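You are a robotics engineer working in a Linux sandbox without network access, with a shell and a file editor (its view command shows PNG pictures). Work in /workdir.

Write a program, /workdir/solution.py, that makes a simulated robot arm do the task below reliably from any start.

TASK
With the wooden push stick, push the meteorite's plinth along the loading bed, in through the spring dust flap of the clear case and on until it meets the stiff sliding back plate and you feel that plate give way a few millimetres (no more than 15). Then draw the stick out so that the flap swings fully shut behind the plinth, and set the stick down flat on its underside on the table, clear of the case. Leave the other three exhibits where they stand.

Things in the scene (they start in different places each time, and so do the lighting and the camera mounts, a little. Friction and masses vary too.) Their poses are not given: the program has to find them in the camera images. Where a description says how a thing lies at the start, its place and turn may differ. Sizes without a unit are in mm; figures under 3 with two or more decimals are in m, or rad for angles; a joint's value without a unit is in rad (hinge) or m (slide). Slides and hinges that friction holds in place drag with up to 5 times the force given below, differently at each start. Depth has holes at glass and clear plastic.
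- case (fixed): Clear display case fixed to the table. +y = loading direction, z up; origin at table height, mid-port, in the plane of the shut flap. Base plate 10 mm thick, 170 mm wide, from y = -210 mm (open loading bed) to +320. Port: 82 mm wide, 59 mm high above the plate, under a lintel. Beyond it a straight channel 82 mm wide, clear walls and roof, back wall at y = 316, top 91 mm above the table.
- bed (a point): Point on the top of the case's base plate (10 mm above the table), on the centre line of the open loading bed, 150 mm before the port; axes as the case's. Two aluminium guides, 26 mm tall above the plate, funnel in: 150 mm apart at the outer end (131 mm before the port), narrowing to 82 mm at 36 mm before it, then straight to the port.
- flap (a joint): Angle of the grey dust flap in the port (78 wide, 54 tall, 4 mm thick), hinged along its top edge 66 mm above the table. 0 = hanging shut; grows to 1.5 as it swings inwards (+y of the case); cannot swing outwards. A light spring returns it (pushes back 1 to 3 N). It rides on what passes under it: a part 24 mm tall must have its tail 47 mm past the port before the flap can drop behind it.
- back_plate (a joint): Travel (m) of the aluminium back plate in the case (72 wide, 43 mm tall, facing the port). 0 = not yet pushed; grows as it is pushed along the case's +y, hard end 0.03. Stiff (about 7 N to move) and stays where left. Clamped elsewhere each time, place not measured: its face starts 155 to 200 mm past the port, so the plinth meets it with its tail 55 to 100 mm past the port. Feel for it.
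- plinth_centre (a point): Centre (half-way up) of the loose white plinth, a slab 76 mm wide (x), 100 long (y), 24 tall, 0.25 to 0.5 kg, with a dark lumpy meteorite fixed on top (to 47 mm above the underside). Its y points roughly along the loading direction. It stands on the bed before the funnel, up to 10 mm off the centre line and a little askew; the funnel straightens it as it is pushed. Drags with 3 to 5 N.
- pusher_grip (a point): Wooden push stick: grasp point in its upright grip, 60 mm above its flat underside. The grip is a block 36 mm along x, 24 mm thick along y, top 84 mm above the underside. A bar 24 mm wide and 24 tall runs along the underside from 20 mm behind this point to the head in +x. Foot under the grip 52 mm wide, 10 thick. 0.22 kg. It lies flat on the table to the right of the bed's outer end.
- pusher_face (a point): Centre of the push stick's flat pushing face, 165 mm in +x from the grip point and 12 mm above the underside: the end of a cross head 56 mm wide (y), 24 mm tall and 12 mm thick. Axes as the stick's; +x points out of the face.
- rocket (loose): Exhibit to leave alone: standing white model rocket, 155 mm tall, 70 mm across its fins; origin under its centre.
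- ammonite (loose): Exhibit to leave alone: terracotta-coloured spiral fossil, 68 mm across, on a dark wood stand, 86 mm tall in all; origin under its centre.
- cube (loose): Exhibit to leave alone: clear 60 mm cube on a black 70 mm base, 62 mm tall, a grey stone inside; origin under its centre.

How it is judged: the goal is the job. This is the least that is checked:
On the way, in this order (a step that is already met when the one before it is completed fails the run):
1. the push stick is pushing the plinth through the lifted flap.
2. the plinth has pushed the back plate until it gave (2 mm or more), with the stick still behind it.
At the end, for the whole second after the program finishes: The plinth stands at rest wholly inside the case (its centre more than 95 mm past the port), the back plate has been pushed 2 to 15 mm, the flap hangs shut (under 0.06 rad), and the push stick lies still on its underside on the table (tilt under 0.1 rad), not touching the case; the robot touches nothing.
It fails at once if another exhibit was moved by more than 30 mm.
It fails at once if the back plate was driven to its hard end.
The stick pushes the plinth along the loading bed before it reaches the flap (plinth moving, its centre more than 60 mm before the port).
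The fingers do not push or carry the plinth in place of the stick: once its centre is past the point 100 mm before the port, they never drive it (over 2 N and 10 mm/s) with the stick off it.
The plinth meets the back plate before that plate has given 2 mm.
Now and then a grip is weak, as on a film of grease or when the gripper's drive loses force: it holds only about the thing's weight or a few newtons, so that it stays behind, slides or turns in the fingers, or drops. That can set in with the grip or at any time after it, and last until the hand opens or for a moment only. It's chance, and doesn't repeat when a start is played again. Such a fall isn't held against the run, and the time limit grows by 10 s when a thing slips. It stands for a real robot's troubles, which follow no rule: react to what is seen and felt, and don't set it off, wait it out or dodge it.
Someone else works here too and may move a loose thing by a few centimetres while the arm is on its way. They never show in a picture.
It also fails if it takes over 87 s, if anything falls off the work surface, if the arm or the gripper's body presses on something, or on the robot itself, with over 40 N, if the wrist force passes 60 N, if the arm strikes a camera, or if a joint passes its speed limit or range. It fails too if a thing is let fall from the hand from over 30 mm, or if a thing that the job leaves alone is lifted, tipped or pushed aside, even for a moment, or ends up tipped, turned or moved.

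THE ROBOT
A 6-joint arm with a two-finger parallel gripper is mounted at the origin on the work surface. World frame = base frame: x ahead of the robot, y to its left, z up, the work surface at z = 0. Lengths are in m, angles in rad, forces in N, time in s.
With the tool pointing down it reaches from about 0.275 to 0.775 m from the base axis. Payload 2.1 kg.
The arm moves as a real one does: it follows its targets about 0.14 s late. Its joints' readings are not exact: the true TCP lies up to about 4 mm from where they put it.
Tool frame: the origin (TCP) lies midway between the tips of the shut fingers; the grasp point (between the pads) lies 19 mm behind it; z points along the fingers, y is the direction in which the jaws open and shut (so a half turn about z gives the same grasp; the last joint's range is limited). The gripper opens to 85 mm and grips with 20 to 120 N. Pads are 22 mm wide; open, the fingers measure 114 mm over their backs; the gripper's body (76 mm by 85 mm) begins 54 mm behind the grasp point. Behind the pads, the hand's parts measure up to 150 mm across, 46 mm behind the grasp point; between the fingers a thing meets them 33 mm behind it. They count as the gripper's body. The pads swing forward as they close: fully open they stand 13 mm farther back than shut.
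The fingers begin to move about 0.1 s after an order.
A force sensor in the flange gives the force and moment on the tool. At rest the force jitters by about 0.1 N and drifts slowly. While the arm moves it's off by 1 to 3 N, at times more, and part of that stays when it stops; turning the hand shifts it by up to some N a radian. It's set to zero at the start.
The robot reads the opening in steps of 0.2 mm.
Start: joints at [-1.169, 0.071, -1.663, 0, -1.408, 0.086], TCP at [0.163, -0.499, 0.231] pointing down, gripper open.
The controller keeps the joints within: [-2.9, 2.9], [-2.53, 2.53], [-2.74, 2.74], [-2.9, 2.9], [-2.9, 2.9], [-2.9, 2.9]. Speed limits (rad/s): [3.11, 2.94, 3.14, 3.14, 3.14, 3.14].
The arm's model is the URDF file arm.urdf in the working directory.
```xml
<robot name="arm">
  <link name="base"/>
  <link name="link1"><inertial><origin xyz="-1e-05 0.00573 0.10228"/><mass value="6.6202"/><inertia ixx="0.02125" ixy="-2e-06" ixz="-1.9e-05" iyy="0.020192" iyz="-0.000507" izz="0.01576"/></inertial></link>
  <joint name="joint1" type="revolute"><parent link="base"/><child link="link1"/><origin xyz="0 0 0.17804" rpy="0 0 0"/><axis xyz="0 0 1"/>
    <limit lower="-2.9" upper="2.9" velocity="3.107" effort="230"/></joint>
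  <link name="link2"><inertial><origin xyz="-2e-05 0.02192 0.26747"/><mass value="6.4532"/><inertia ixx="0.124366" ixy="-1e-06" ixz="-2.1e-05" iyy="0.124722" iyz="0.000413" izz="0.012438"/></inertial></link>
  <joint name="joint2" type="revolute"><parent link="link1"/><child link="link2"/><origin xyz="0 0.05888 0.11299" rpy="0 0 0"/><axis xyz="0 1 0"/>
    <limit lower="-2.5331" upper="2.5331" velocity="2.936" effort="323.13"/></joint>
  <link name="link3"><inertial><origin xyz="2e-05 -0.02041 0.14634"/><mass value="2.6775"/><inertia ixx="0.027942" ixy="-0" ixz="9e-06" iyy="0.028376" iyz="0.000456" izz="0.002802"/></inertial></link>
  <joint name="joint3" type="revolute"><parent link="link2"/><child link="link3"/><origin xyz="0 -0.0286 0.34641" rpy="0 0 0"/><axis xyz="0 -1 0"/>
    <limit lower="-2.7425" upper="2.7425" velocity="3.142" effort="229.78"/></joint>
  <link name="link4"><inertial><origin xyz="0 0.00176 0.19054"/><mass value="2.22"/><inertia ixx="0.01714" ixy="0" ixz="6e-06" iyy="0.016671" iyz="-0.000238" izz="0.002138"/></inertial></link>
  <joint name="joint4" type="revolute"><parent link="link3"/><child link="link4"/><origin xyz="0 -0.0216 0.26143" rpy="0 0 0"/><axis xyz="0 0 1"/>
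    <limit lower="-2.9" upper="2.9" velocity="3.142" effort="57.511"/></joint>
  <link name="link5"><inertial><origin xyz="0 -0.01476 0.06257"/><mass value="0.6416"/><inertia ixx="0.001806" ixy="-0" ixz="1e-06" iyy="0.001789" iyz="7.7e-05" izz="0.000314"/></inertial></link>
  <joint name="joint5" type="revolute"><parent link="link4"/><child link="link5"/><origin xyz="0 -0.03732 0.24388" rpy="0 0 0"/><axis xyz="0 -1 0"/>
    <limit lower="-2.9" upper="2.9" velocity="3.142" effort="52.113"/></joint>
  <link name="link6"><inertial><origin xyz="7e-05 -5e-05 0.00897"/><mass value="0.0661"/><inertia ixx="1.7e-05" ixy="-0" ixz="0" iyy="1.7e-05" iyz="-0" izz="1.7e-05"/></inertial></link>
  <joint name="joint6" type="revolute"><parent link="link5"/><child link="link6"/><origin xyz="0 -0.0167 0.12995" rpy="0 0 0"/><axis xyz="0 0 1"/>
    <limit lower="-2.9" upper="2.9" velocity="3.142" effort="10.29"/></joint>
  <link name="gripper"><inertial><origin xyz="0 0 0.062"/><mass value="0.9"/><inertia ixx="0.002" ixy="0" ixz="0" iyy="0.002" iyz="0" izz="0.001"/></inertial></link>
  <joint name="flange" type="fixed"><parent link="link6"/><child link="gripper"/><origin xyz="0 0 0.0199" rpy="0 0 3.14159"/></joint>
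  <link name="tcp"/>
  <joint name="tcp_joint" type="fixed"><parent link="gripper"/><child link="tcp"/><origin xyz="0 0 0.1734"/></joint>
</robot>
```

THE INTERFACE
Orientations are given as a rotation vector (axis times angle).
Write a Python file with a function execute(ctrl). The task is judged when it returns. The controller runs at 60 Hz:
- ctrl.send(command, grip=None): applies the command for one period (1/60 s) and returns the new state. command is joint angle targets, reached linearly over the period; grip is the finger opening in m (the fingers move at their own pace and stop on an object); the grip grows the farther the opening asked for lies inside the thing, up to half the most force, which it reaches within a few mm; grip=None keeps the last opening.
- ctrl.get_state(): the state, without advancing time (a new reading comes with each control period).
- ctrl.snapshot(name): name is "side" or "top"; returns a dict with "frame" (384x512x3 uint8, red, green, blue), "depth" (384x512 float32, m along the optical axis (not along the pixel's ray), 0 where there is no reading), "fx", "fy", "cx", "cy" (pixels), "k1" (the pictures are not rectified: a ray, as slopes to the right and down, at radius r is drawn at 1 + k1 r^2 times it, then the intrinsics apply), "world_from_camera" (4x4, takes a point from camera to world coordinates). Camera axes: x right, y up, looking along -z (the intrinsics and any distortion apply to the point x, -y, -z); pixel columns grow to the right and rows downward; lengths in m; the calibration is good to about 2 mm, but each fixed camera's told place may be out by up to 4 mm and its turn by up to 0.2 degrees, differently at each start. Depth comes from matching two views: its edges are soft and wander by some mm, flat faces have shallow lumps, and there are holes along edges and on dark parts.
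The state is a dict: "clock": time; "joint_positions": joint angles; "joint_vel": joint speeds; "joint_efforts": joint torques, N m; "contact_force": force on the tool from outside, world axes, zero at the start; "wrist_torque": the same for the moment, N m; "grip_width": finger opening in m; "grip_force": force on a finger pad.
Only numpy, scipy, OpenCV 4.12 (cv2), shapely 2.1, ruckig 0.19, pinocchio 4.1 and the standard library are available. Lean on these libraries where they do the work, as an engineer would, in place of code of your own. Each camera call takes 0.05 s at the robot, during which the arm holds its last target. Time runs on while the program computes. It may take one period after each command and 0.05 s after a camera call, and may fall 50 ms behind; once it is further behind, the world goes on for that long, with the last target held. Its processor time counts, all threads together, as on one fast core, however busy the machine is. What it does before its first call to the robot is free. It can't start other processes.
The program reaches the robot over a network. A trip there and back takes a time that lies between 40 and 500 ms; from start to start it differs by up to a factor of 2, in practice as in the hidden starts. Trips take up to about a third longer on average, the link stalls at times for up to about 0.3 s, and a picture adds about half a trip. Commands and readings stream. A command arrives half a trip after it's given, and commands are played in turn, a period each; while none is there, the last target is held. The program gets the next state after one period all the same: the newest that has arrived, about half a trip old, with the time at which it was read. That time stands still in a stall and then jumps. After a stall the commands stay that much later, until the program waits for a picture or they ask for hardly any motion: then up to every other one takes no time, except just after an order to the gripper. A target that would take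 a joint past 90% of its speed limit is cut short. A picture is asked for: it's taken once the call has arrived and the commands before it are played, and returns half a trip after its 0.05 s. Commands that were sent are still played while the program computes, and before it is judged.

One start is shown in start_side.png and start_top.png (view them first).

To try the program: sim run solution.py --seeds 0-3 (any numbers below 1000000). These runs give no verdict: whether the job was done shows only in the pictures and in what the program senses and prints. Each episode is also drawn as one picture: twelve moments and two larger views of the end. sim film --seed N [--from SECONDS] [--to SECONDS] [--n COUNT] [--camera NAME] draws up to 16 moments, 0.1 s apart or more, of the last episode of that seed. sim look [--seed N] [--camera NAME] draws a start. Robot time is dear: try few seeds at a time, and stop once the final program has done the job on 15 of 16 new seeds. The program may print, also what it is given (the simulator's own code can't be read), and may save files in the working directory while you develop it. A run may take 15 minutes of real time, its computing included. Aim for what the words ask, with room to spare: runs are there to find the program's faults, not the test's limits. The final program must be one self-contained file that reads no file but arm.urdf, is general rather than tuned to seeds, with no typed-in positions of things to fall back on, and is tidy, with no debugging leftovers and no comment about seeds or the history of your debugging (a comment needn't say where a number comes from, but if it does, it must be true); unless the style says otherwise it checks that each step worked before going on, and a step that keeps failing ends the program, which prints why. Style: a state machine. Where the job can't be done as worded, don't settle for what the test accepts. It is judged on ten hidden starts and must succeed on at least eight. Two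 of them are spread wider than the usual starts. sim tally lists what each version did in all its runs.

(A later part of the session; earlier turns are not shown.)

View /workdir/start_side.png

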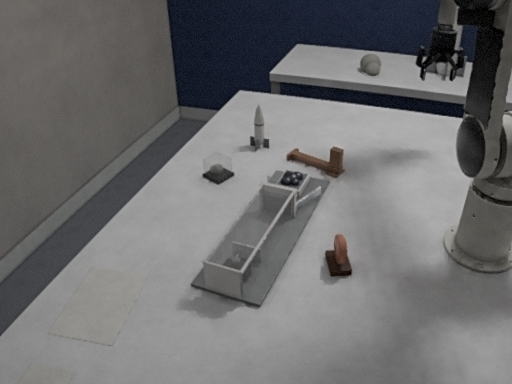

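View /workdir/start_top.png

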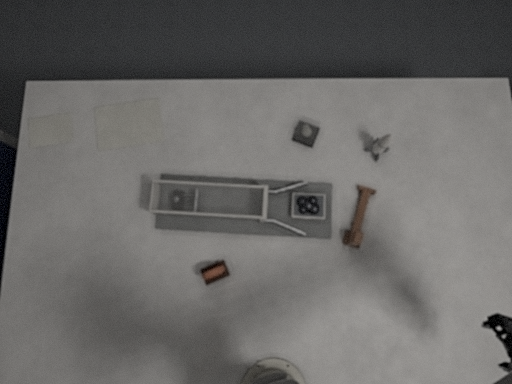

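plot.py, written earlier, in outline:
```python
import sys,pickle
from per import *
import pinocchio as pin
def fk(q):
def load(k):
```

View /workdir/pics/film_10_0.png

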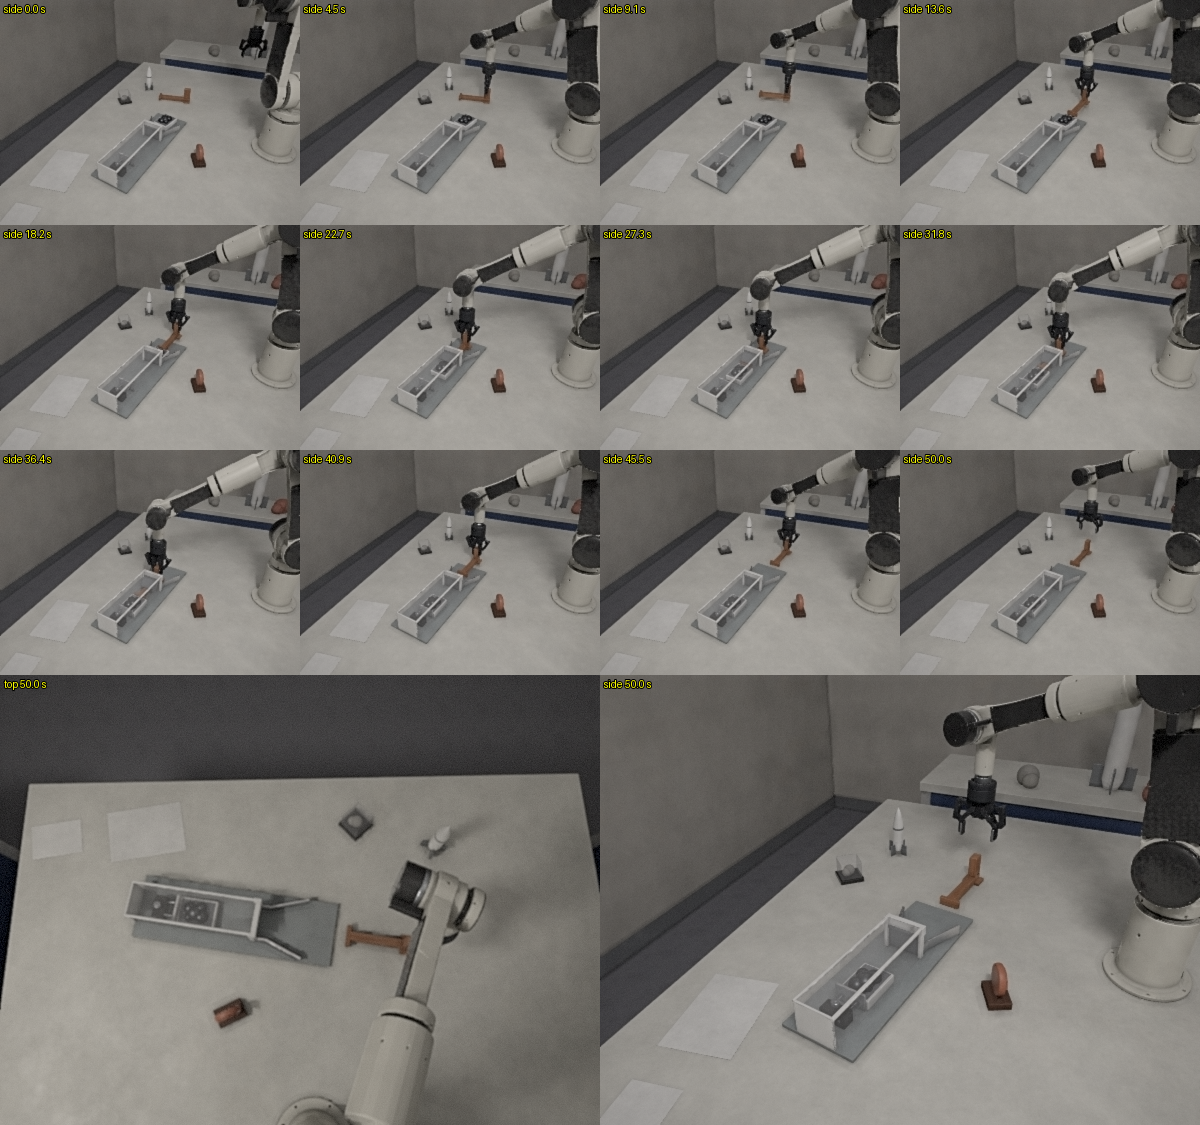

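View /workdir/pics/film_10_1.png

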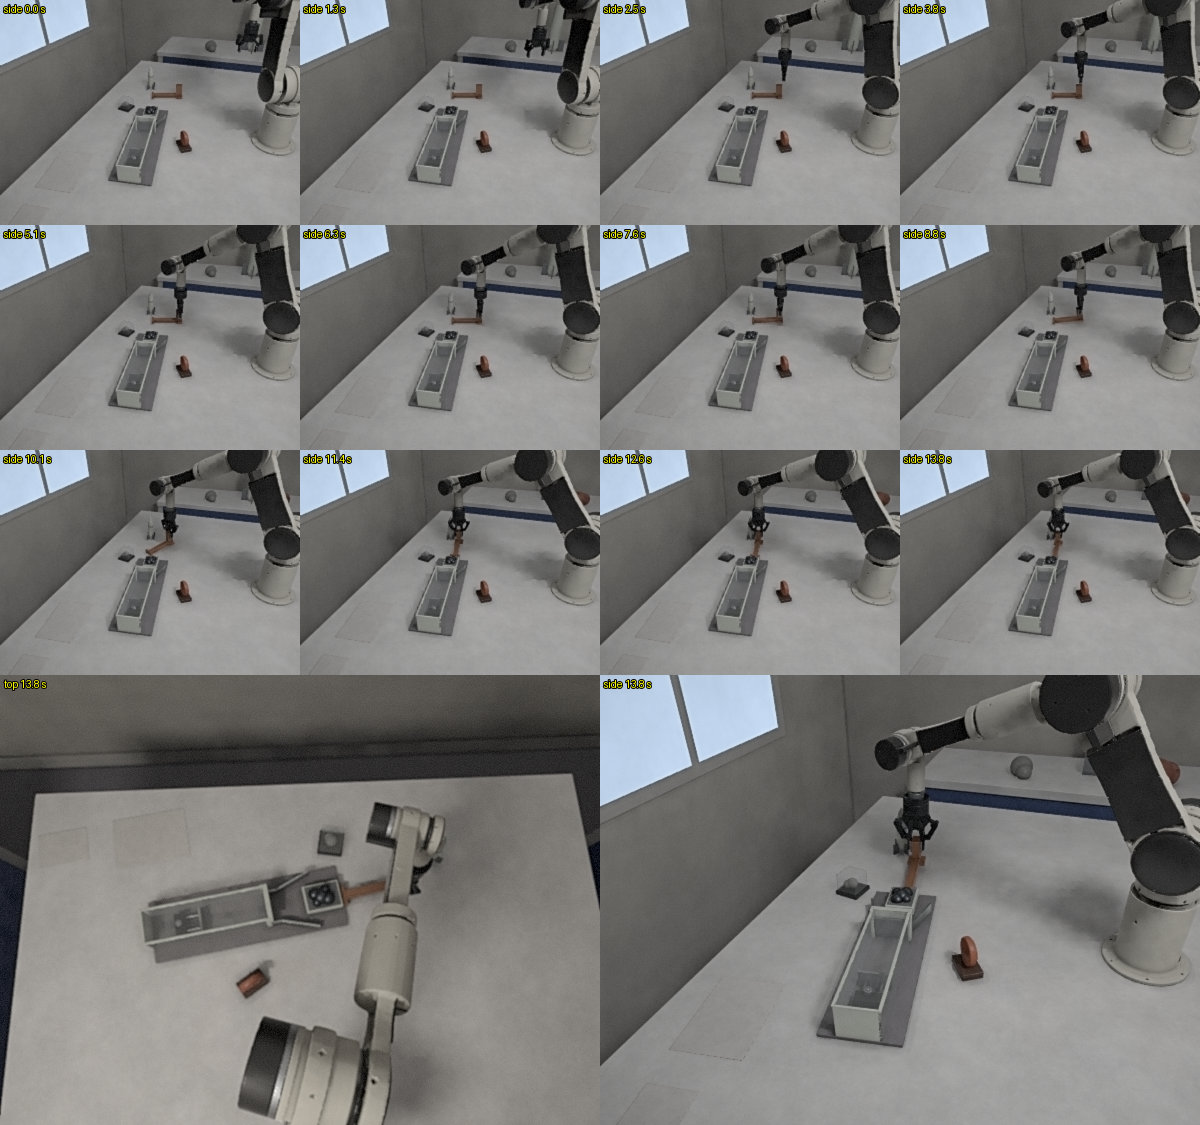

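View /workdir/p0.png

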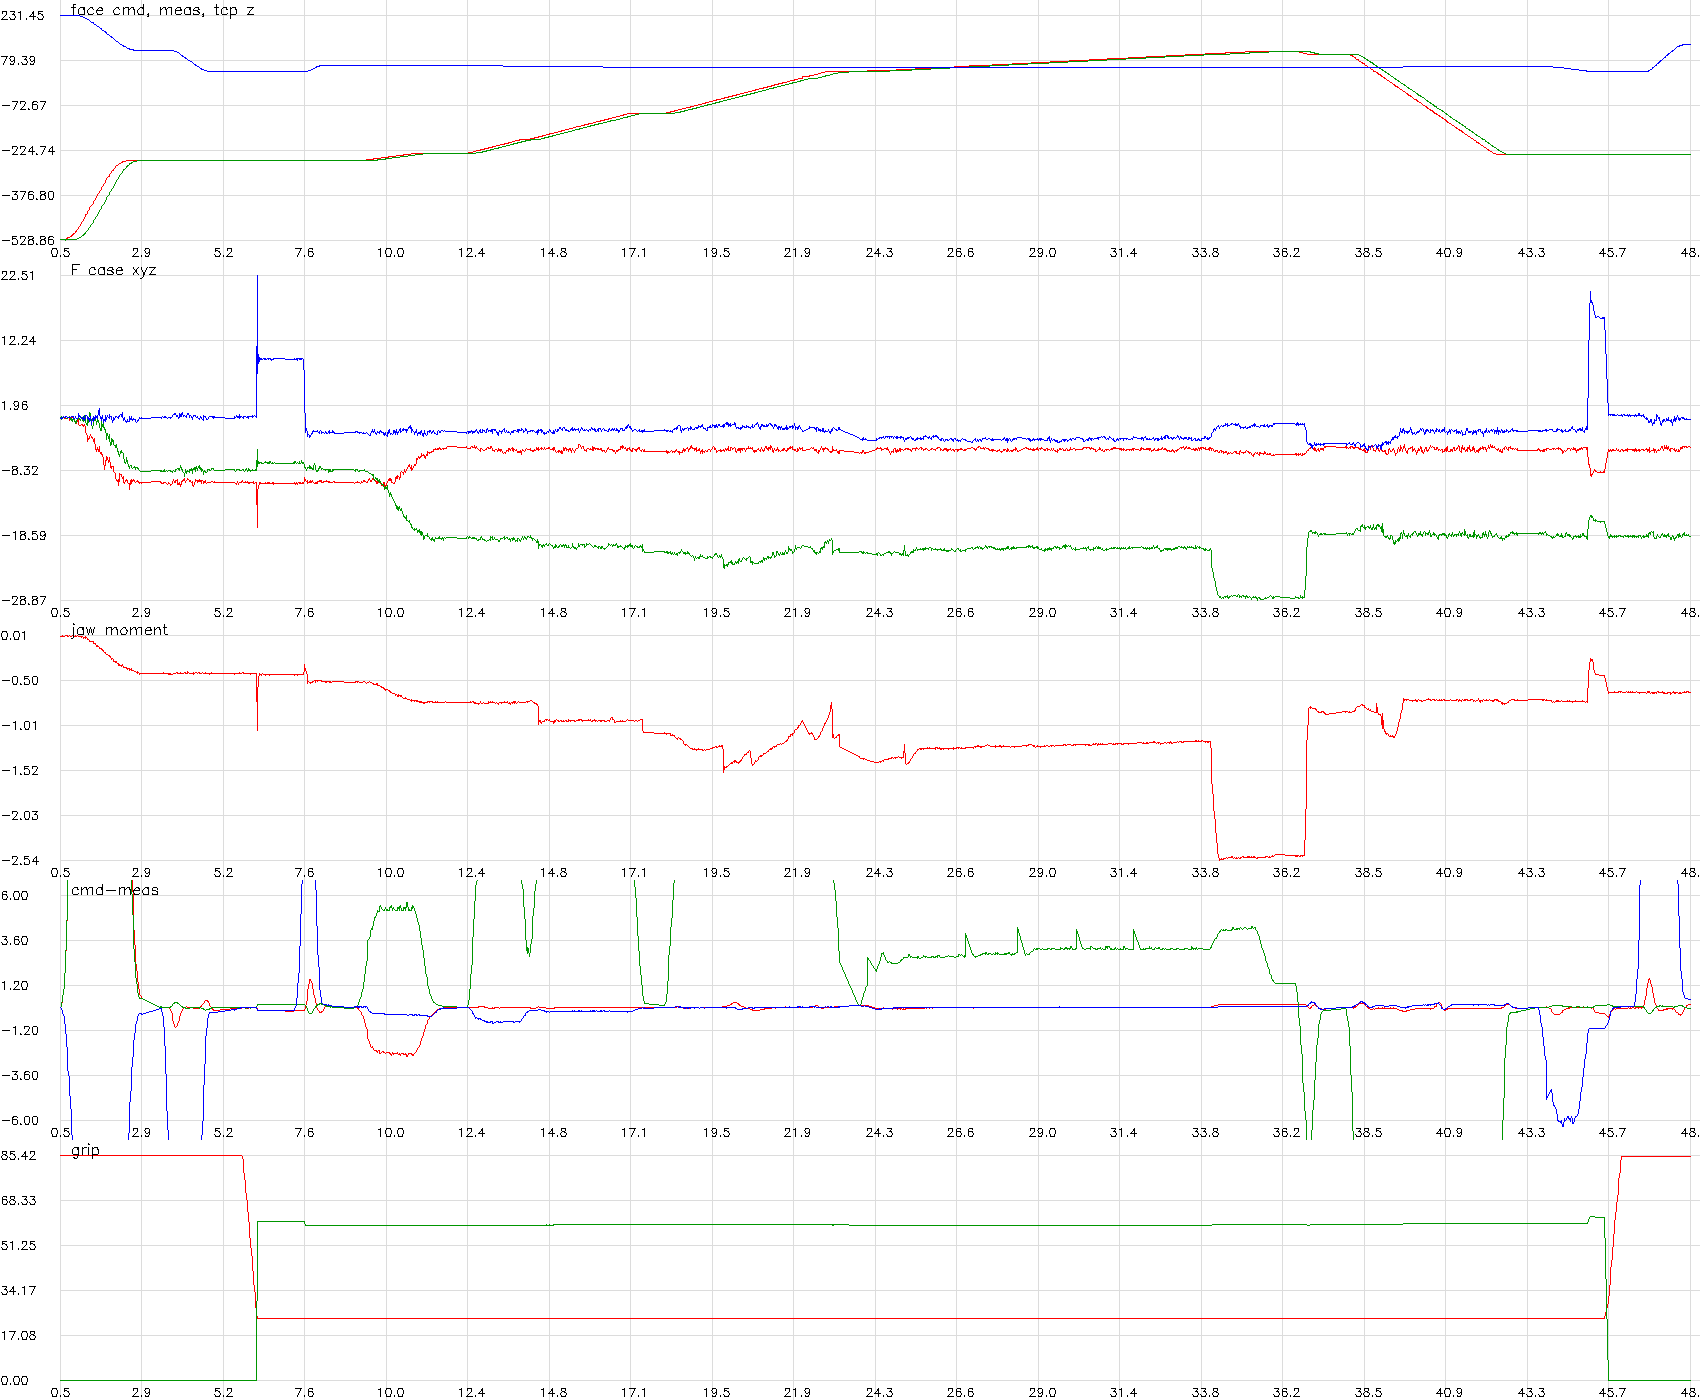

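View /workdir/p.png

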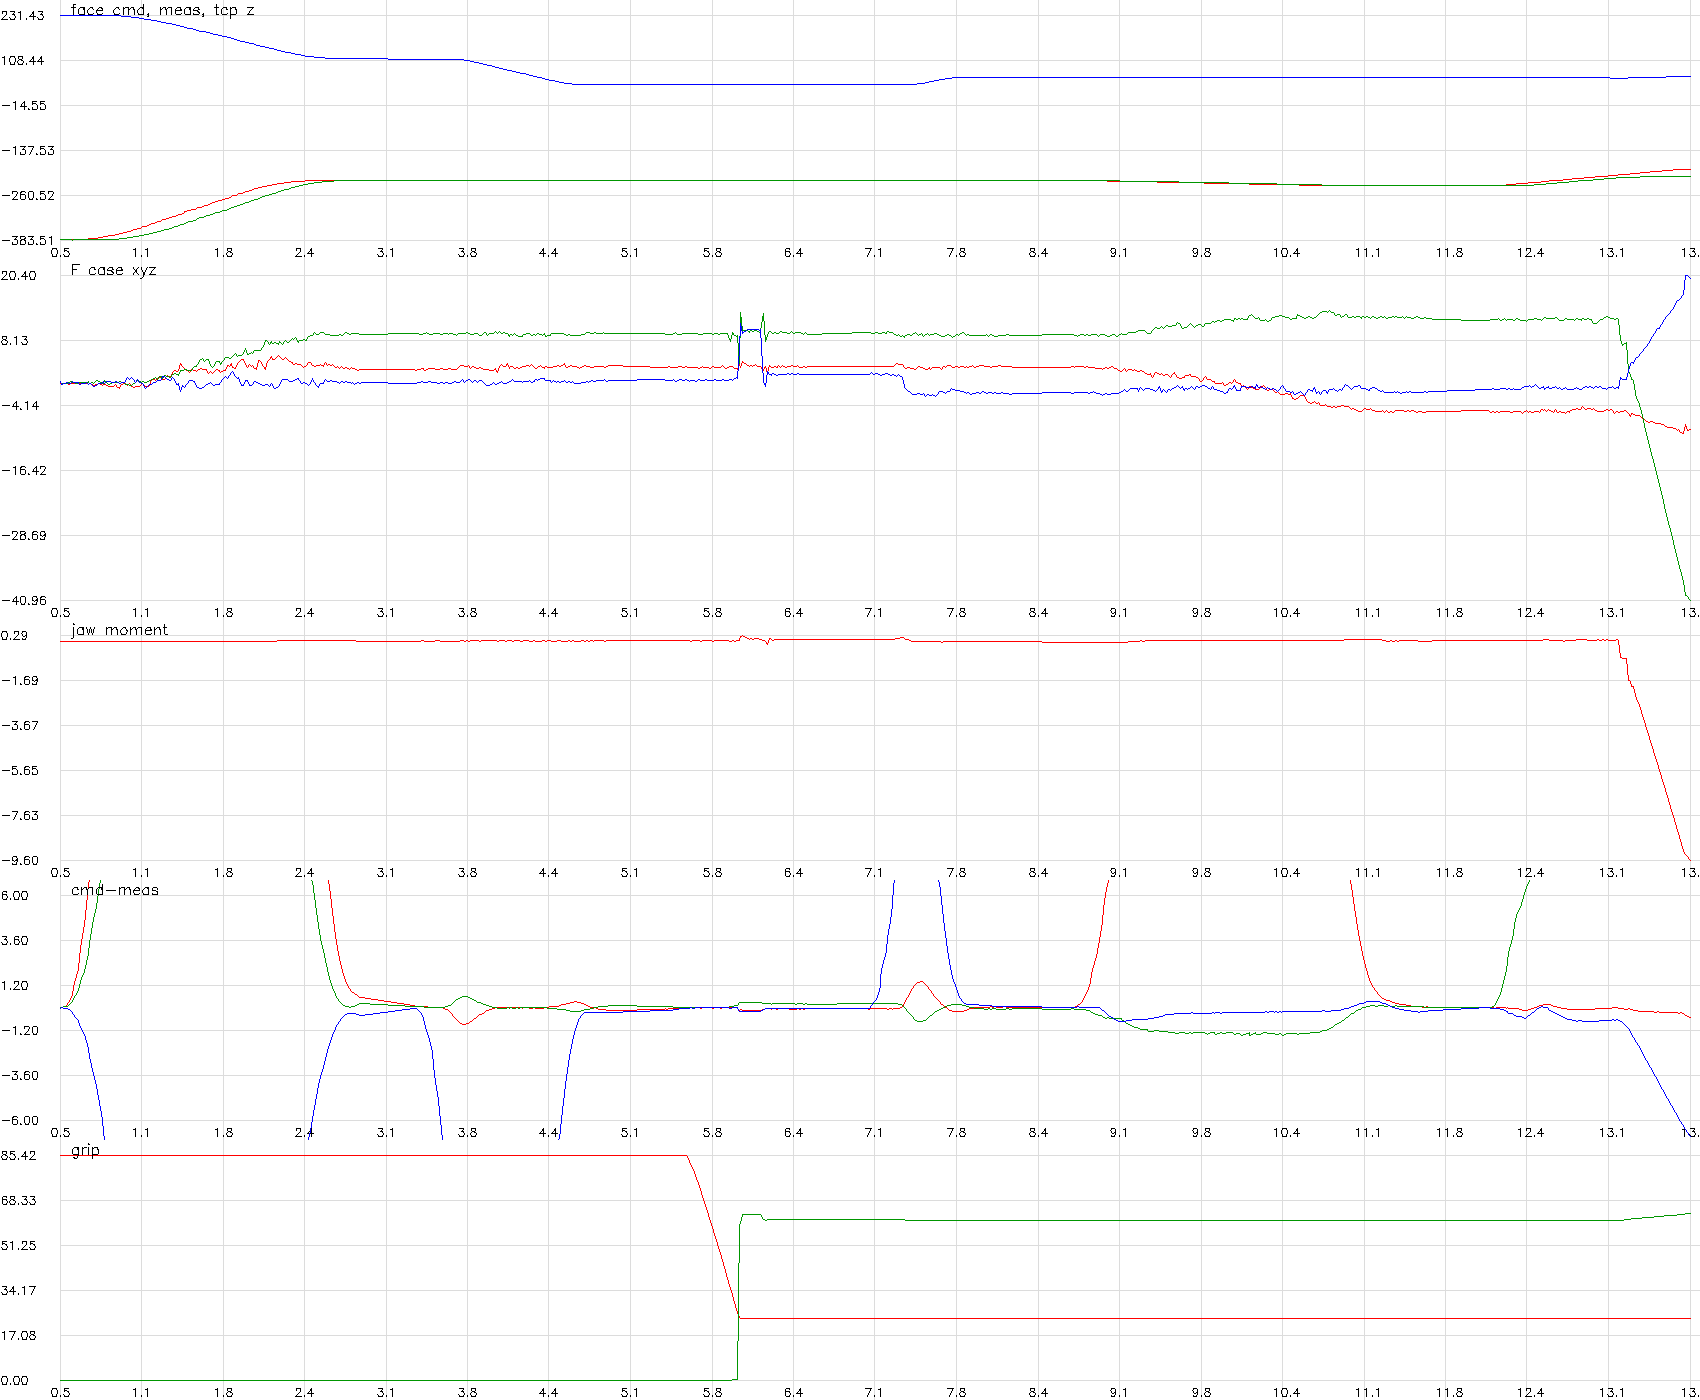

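```bash
cd /workdir; cat > t2.py <<'E'
from plot import *
np.set_printoptions(suppress=True)
f=lambda T:np.round(np.r_[T[:3,3]*1000,np.degrees([yaw_of(T),pitch_of(T)])],1)
tool=np.array([[-1, 0, 0, 0], [0, 1, 0, 0], [0, 0, -1, -0.019], [0, 0, 0, 1.0]])
tiles=[]
for k in (320483,304561):
    log,shots,case,*_=load(k)
    if abs(yaw_of(fk(log[0][0])@inverse(tool)))>np.pi/2: tool=pose(yaw=np.pi)@tool
    top=View([shots[0][2]]); st=find_stick(top); s2,_=fit_stick([View([shots[1][2]])],st,(0,1,3)); shift=st[:3,3]-s2[:3,3]; print('shift',shift)
    for j,tag in enumerate('start hover down gripped lifted staged mid pre pushed eased out end'.split()):
        if 2*j>=len(shots): break
        if j==0: continue
        top=View([shots[2*j][2]]); side=View([shots[2*j+1][2]],shift)
        H=fk(log[shots[2*j][1]-1][0])@inverse(tool)
        if tag=='hover':H=st
        if tag=='end':H=pose(z=-.09)@H
        s,seen=fit_stick([top,side],H,(0,1,2,3,4))
        print(tag,f(inverse(H)@s),'face dz',round(1000*(apply(s,FACE)-apply(H,FACE))[2],1),np.round(seen,2))
        for v in(top,side):
            o=np.array(stick_outline(v,s).exterior.coords); c=(o.min(0)+o.max(0))/2; lo=(c-50).astype(int)
            im=cv2.resize(cv2.convertScaleAbs(v.rgb[...,::-1],alpha=1.5)[lo[1]:lo[1]+100,lo[0]:lo[0]+100],None,fx=3,fy=3,interpolation=cv2.INTER_CUBIC)
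            cv2.polylines(im,[np.round((o-lo+.5)*3-.5).astype(np.int32)],True,(255,255,0),1); cv2.putText(im,tag,(3,14),0,.5,(0,0,255)); tiles.append(im)
while len(tiles)%6: tiles.append(tiles[0]*0)
cv2.imwrite('m.png',np.vstack([np.hstack(tiles[i:i+6]) for i in range(0,len(tiles),6)]))
log,shots,case,*_=load(320483); rows=[];pr=[]
ys=np.arange(-.05,.33,.0005)
for j in (0,6,7,8,9,11):
    v=View([shots[2*j][2]]); Y,X=np.meshgrid(ys,np.arange(-.055,.055,.0005)); P=apply(case,np.stack([X,Y,0*X+.053],-1))
    g=v.sample(v.grey,P); w=View([shots[2*j+1][2]]); rows.append(np.hstack([np.clip(g*1.6,0,255),np.clip(w.sample(w.grey,P)*1.6,0,255)])); 
    if j in(0,9,11):pr.append(g[60:140].mean(0))
cv2.imwrite('m2.png',np.vstack([cv2.cvtColor(np.vstack(rows).astype(np.uint8),cv2.COLOR_GRAY2BGR),panel(ys*1000,np.array(pr).T,'prof',w=2*len(ys))]))
E
python3 t2.py
```

View /workdir/m.png

View /workdir/m2.png

```text
shift [ 0.00700531 -0.00812116  0.        ]
hover [ 0.5 -0.1 -0.2 -0.7  0.7] face dz -2.2 [0.41 0.9 ]
down [ 0.7  4.2  2.5 -0.8  1. ] face dz -0.2 [0.21 0.77]
gripped [ 1.1  3.8  2.7 -0.8  1.1] face dz -0.4 [0.24 0.77]
lifted [ 1.9  3.5  0.6 -0.8  1. ] face dz -2.4 [0.25 0.74]
staged [-4.2 -5.2 -2.8  0.6 -0.4] face dz -1.8 [0.58 0.59]
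mid [-1.4 -4.2 -0.5 -0.1  0.8] face dz -2.9 [0.38 0.44]
pre [ 0.3 -2.8  1.7  2.5  2.3] face dz -4.9 [0.11 0.16]
pushed [-7.2  1.5  1.7  3.5 -0.4] face dz 3.0 [0.08 0.05]
eased [ 0.1 -4.1 -1.2 -2.5  4.4] face dz -13.7 [0.08 0.15]
out [-4.  -5.4 -2.5  0.8 -0.6] face dz -0.9 [0.57 0.63]
end [-3.7 -4.4 -1.2  0.7 -0.8] face dz 1.0 [0.63 0.83]
shift [-0.00371948  0.00594469  0.        ]
hover [ 0.  -1.1 -0.2  0.8  0.2] face dz -0.6 [0.44 0.84]
down [ 0.5  3.3  2.8 -2.1  2. ] face dz -3.0 [0.26 0.7 ]
gripped [ 1.2  9.3  2.2 -3.1  1.8] face dz -3.0 [0.33 0.7 ]
lifted [-1.   7.3 -3.6 -1.9  6.9] face dz -23.0 [0.33 0.7 ]
staged [ 5.7  4.8 -1.6  0.3  1.4] face dz -5.7 [0.53 0.44]
```

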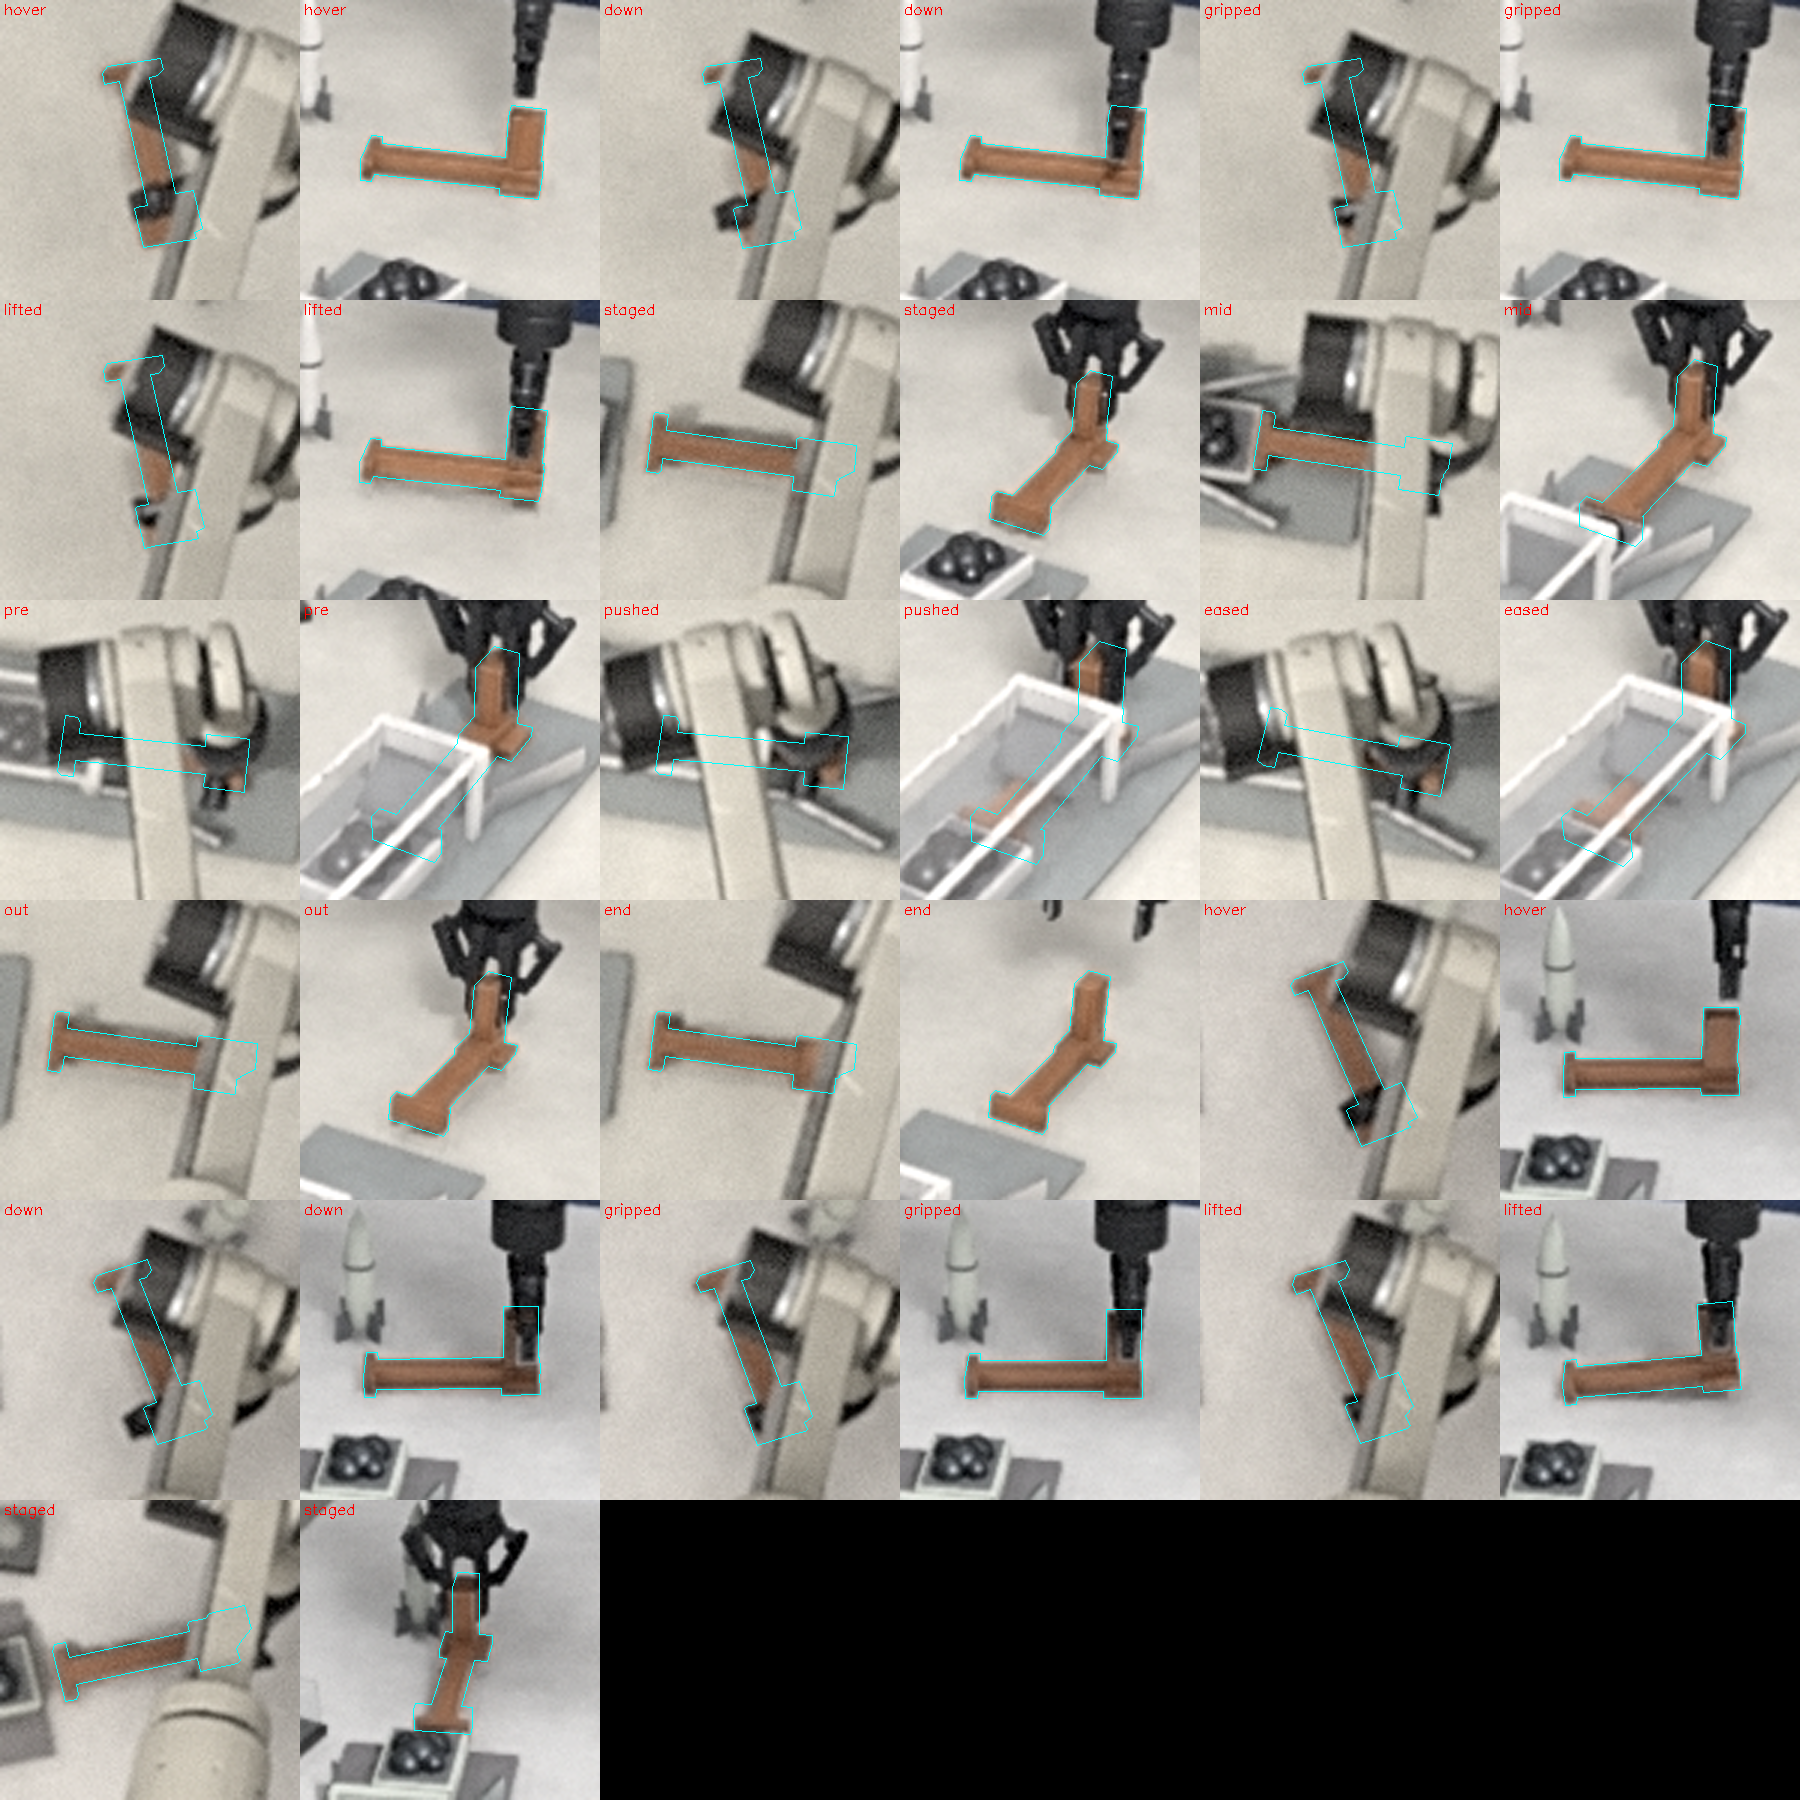

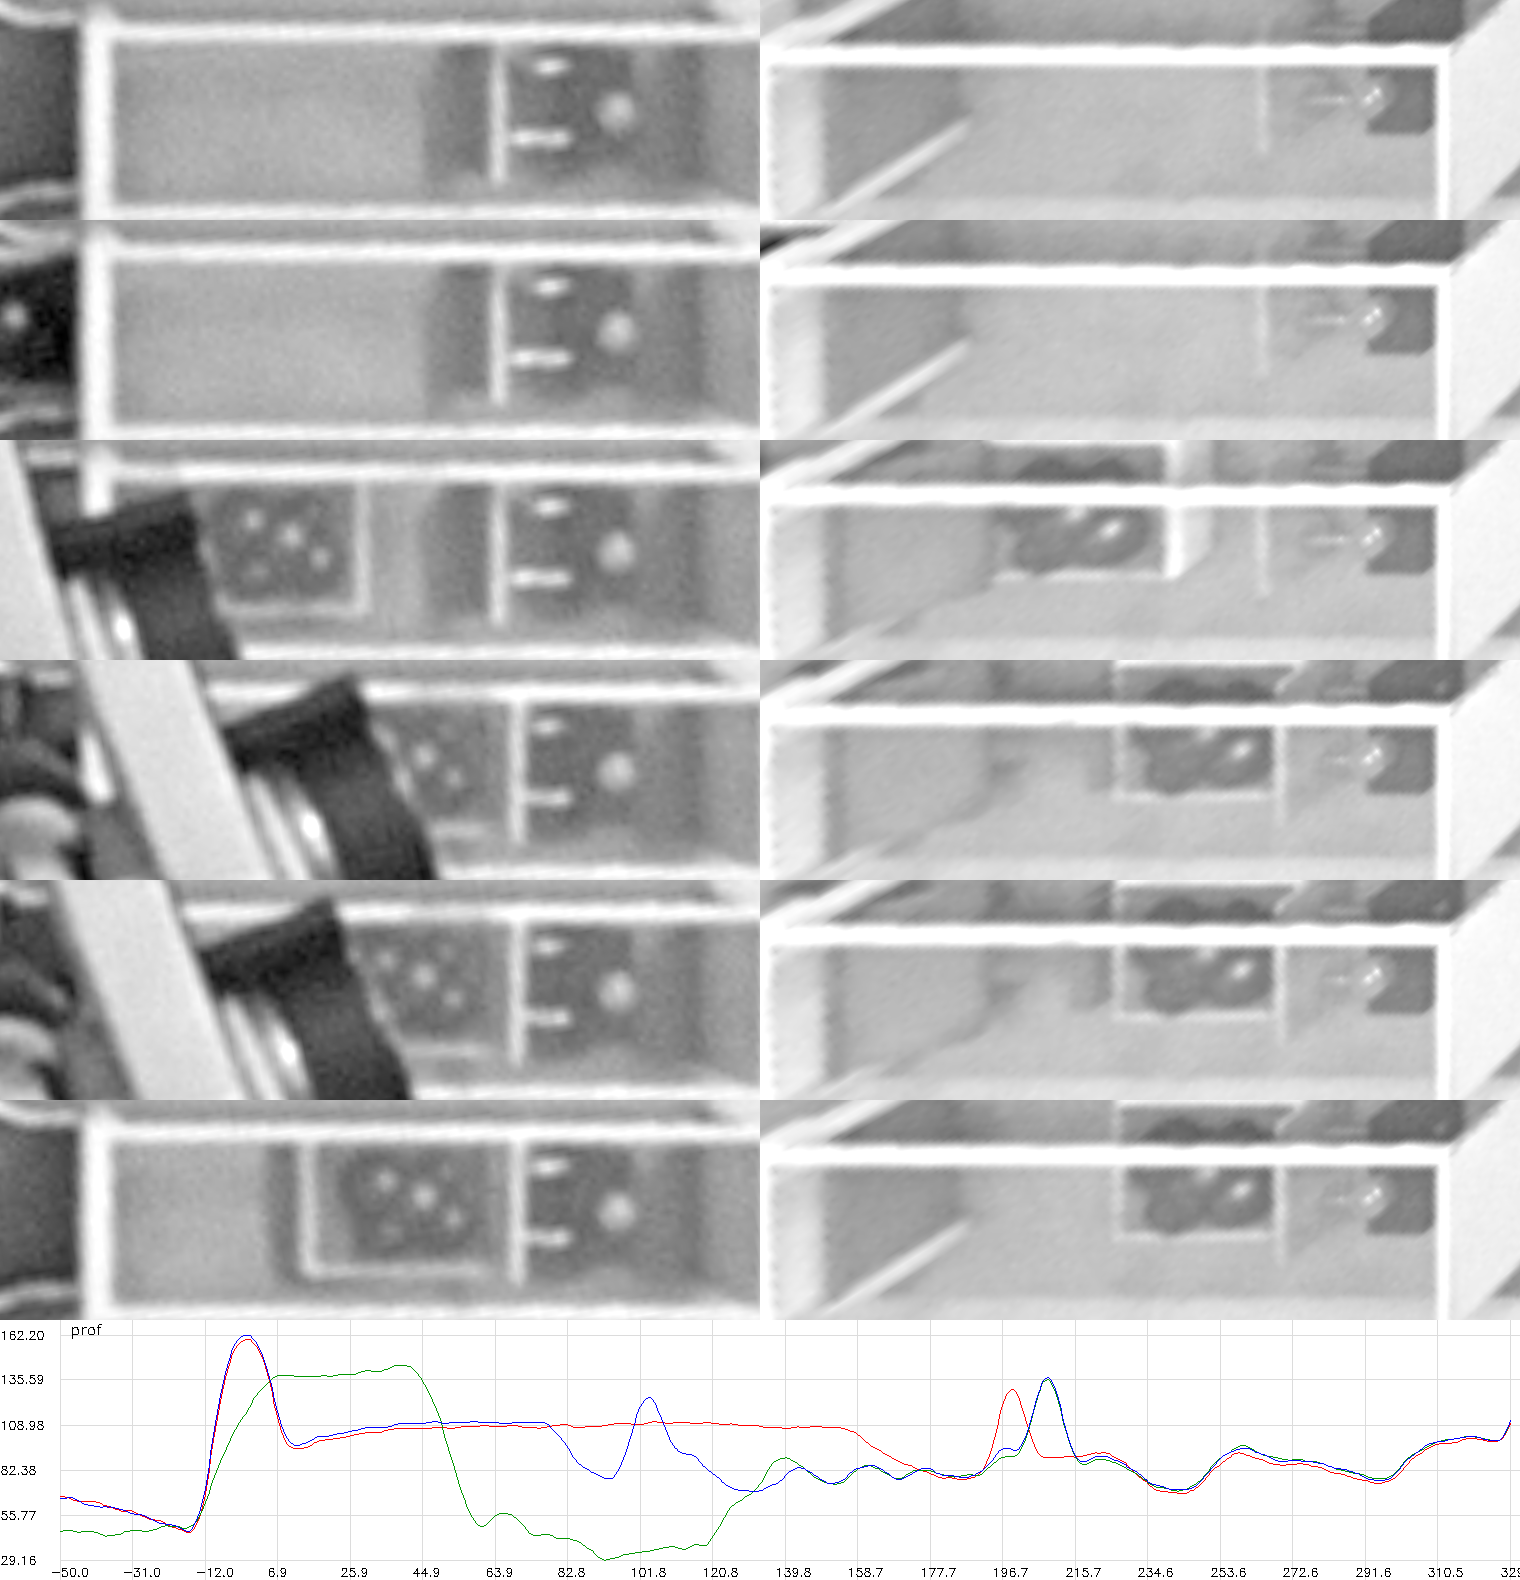

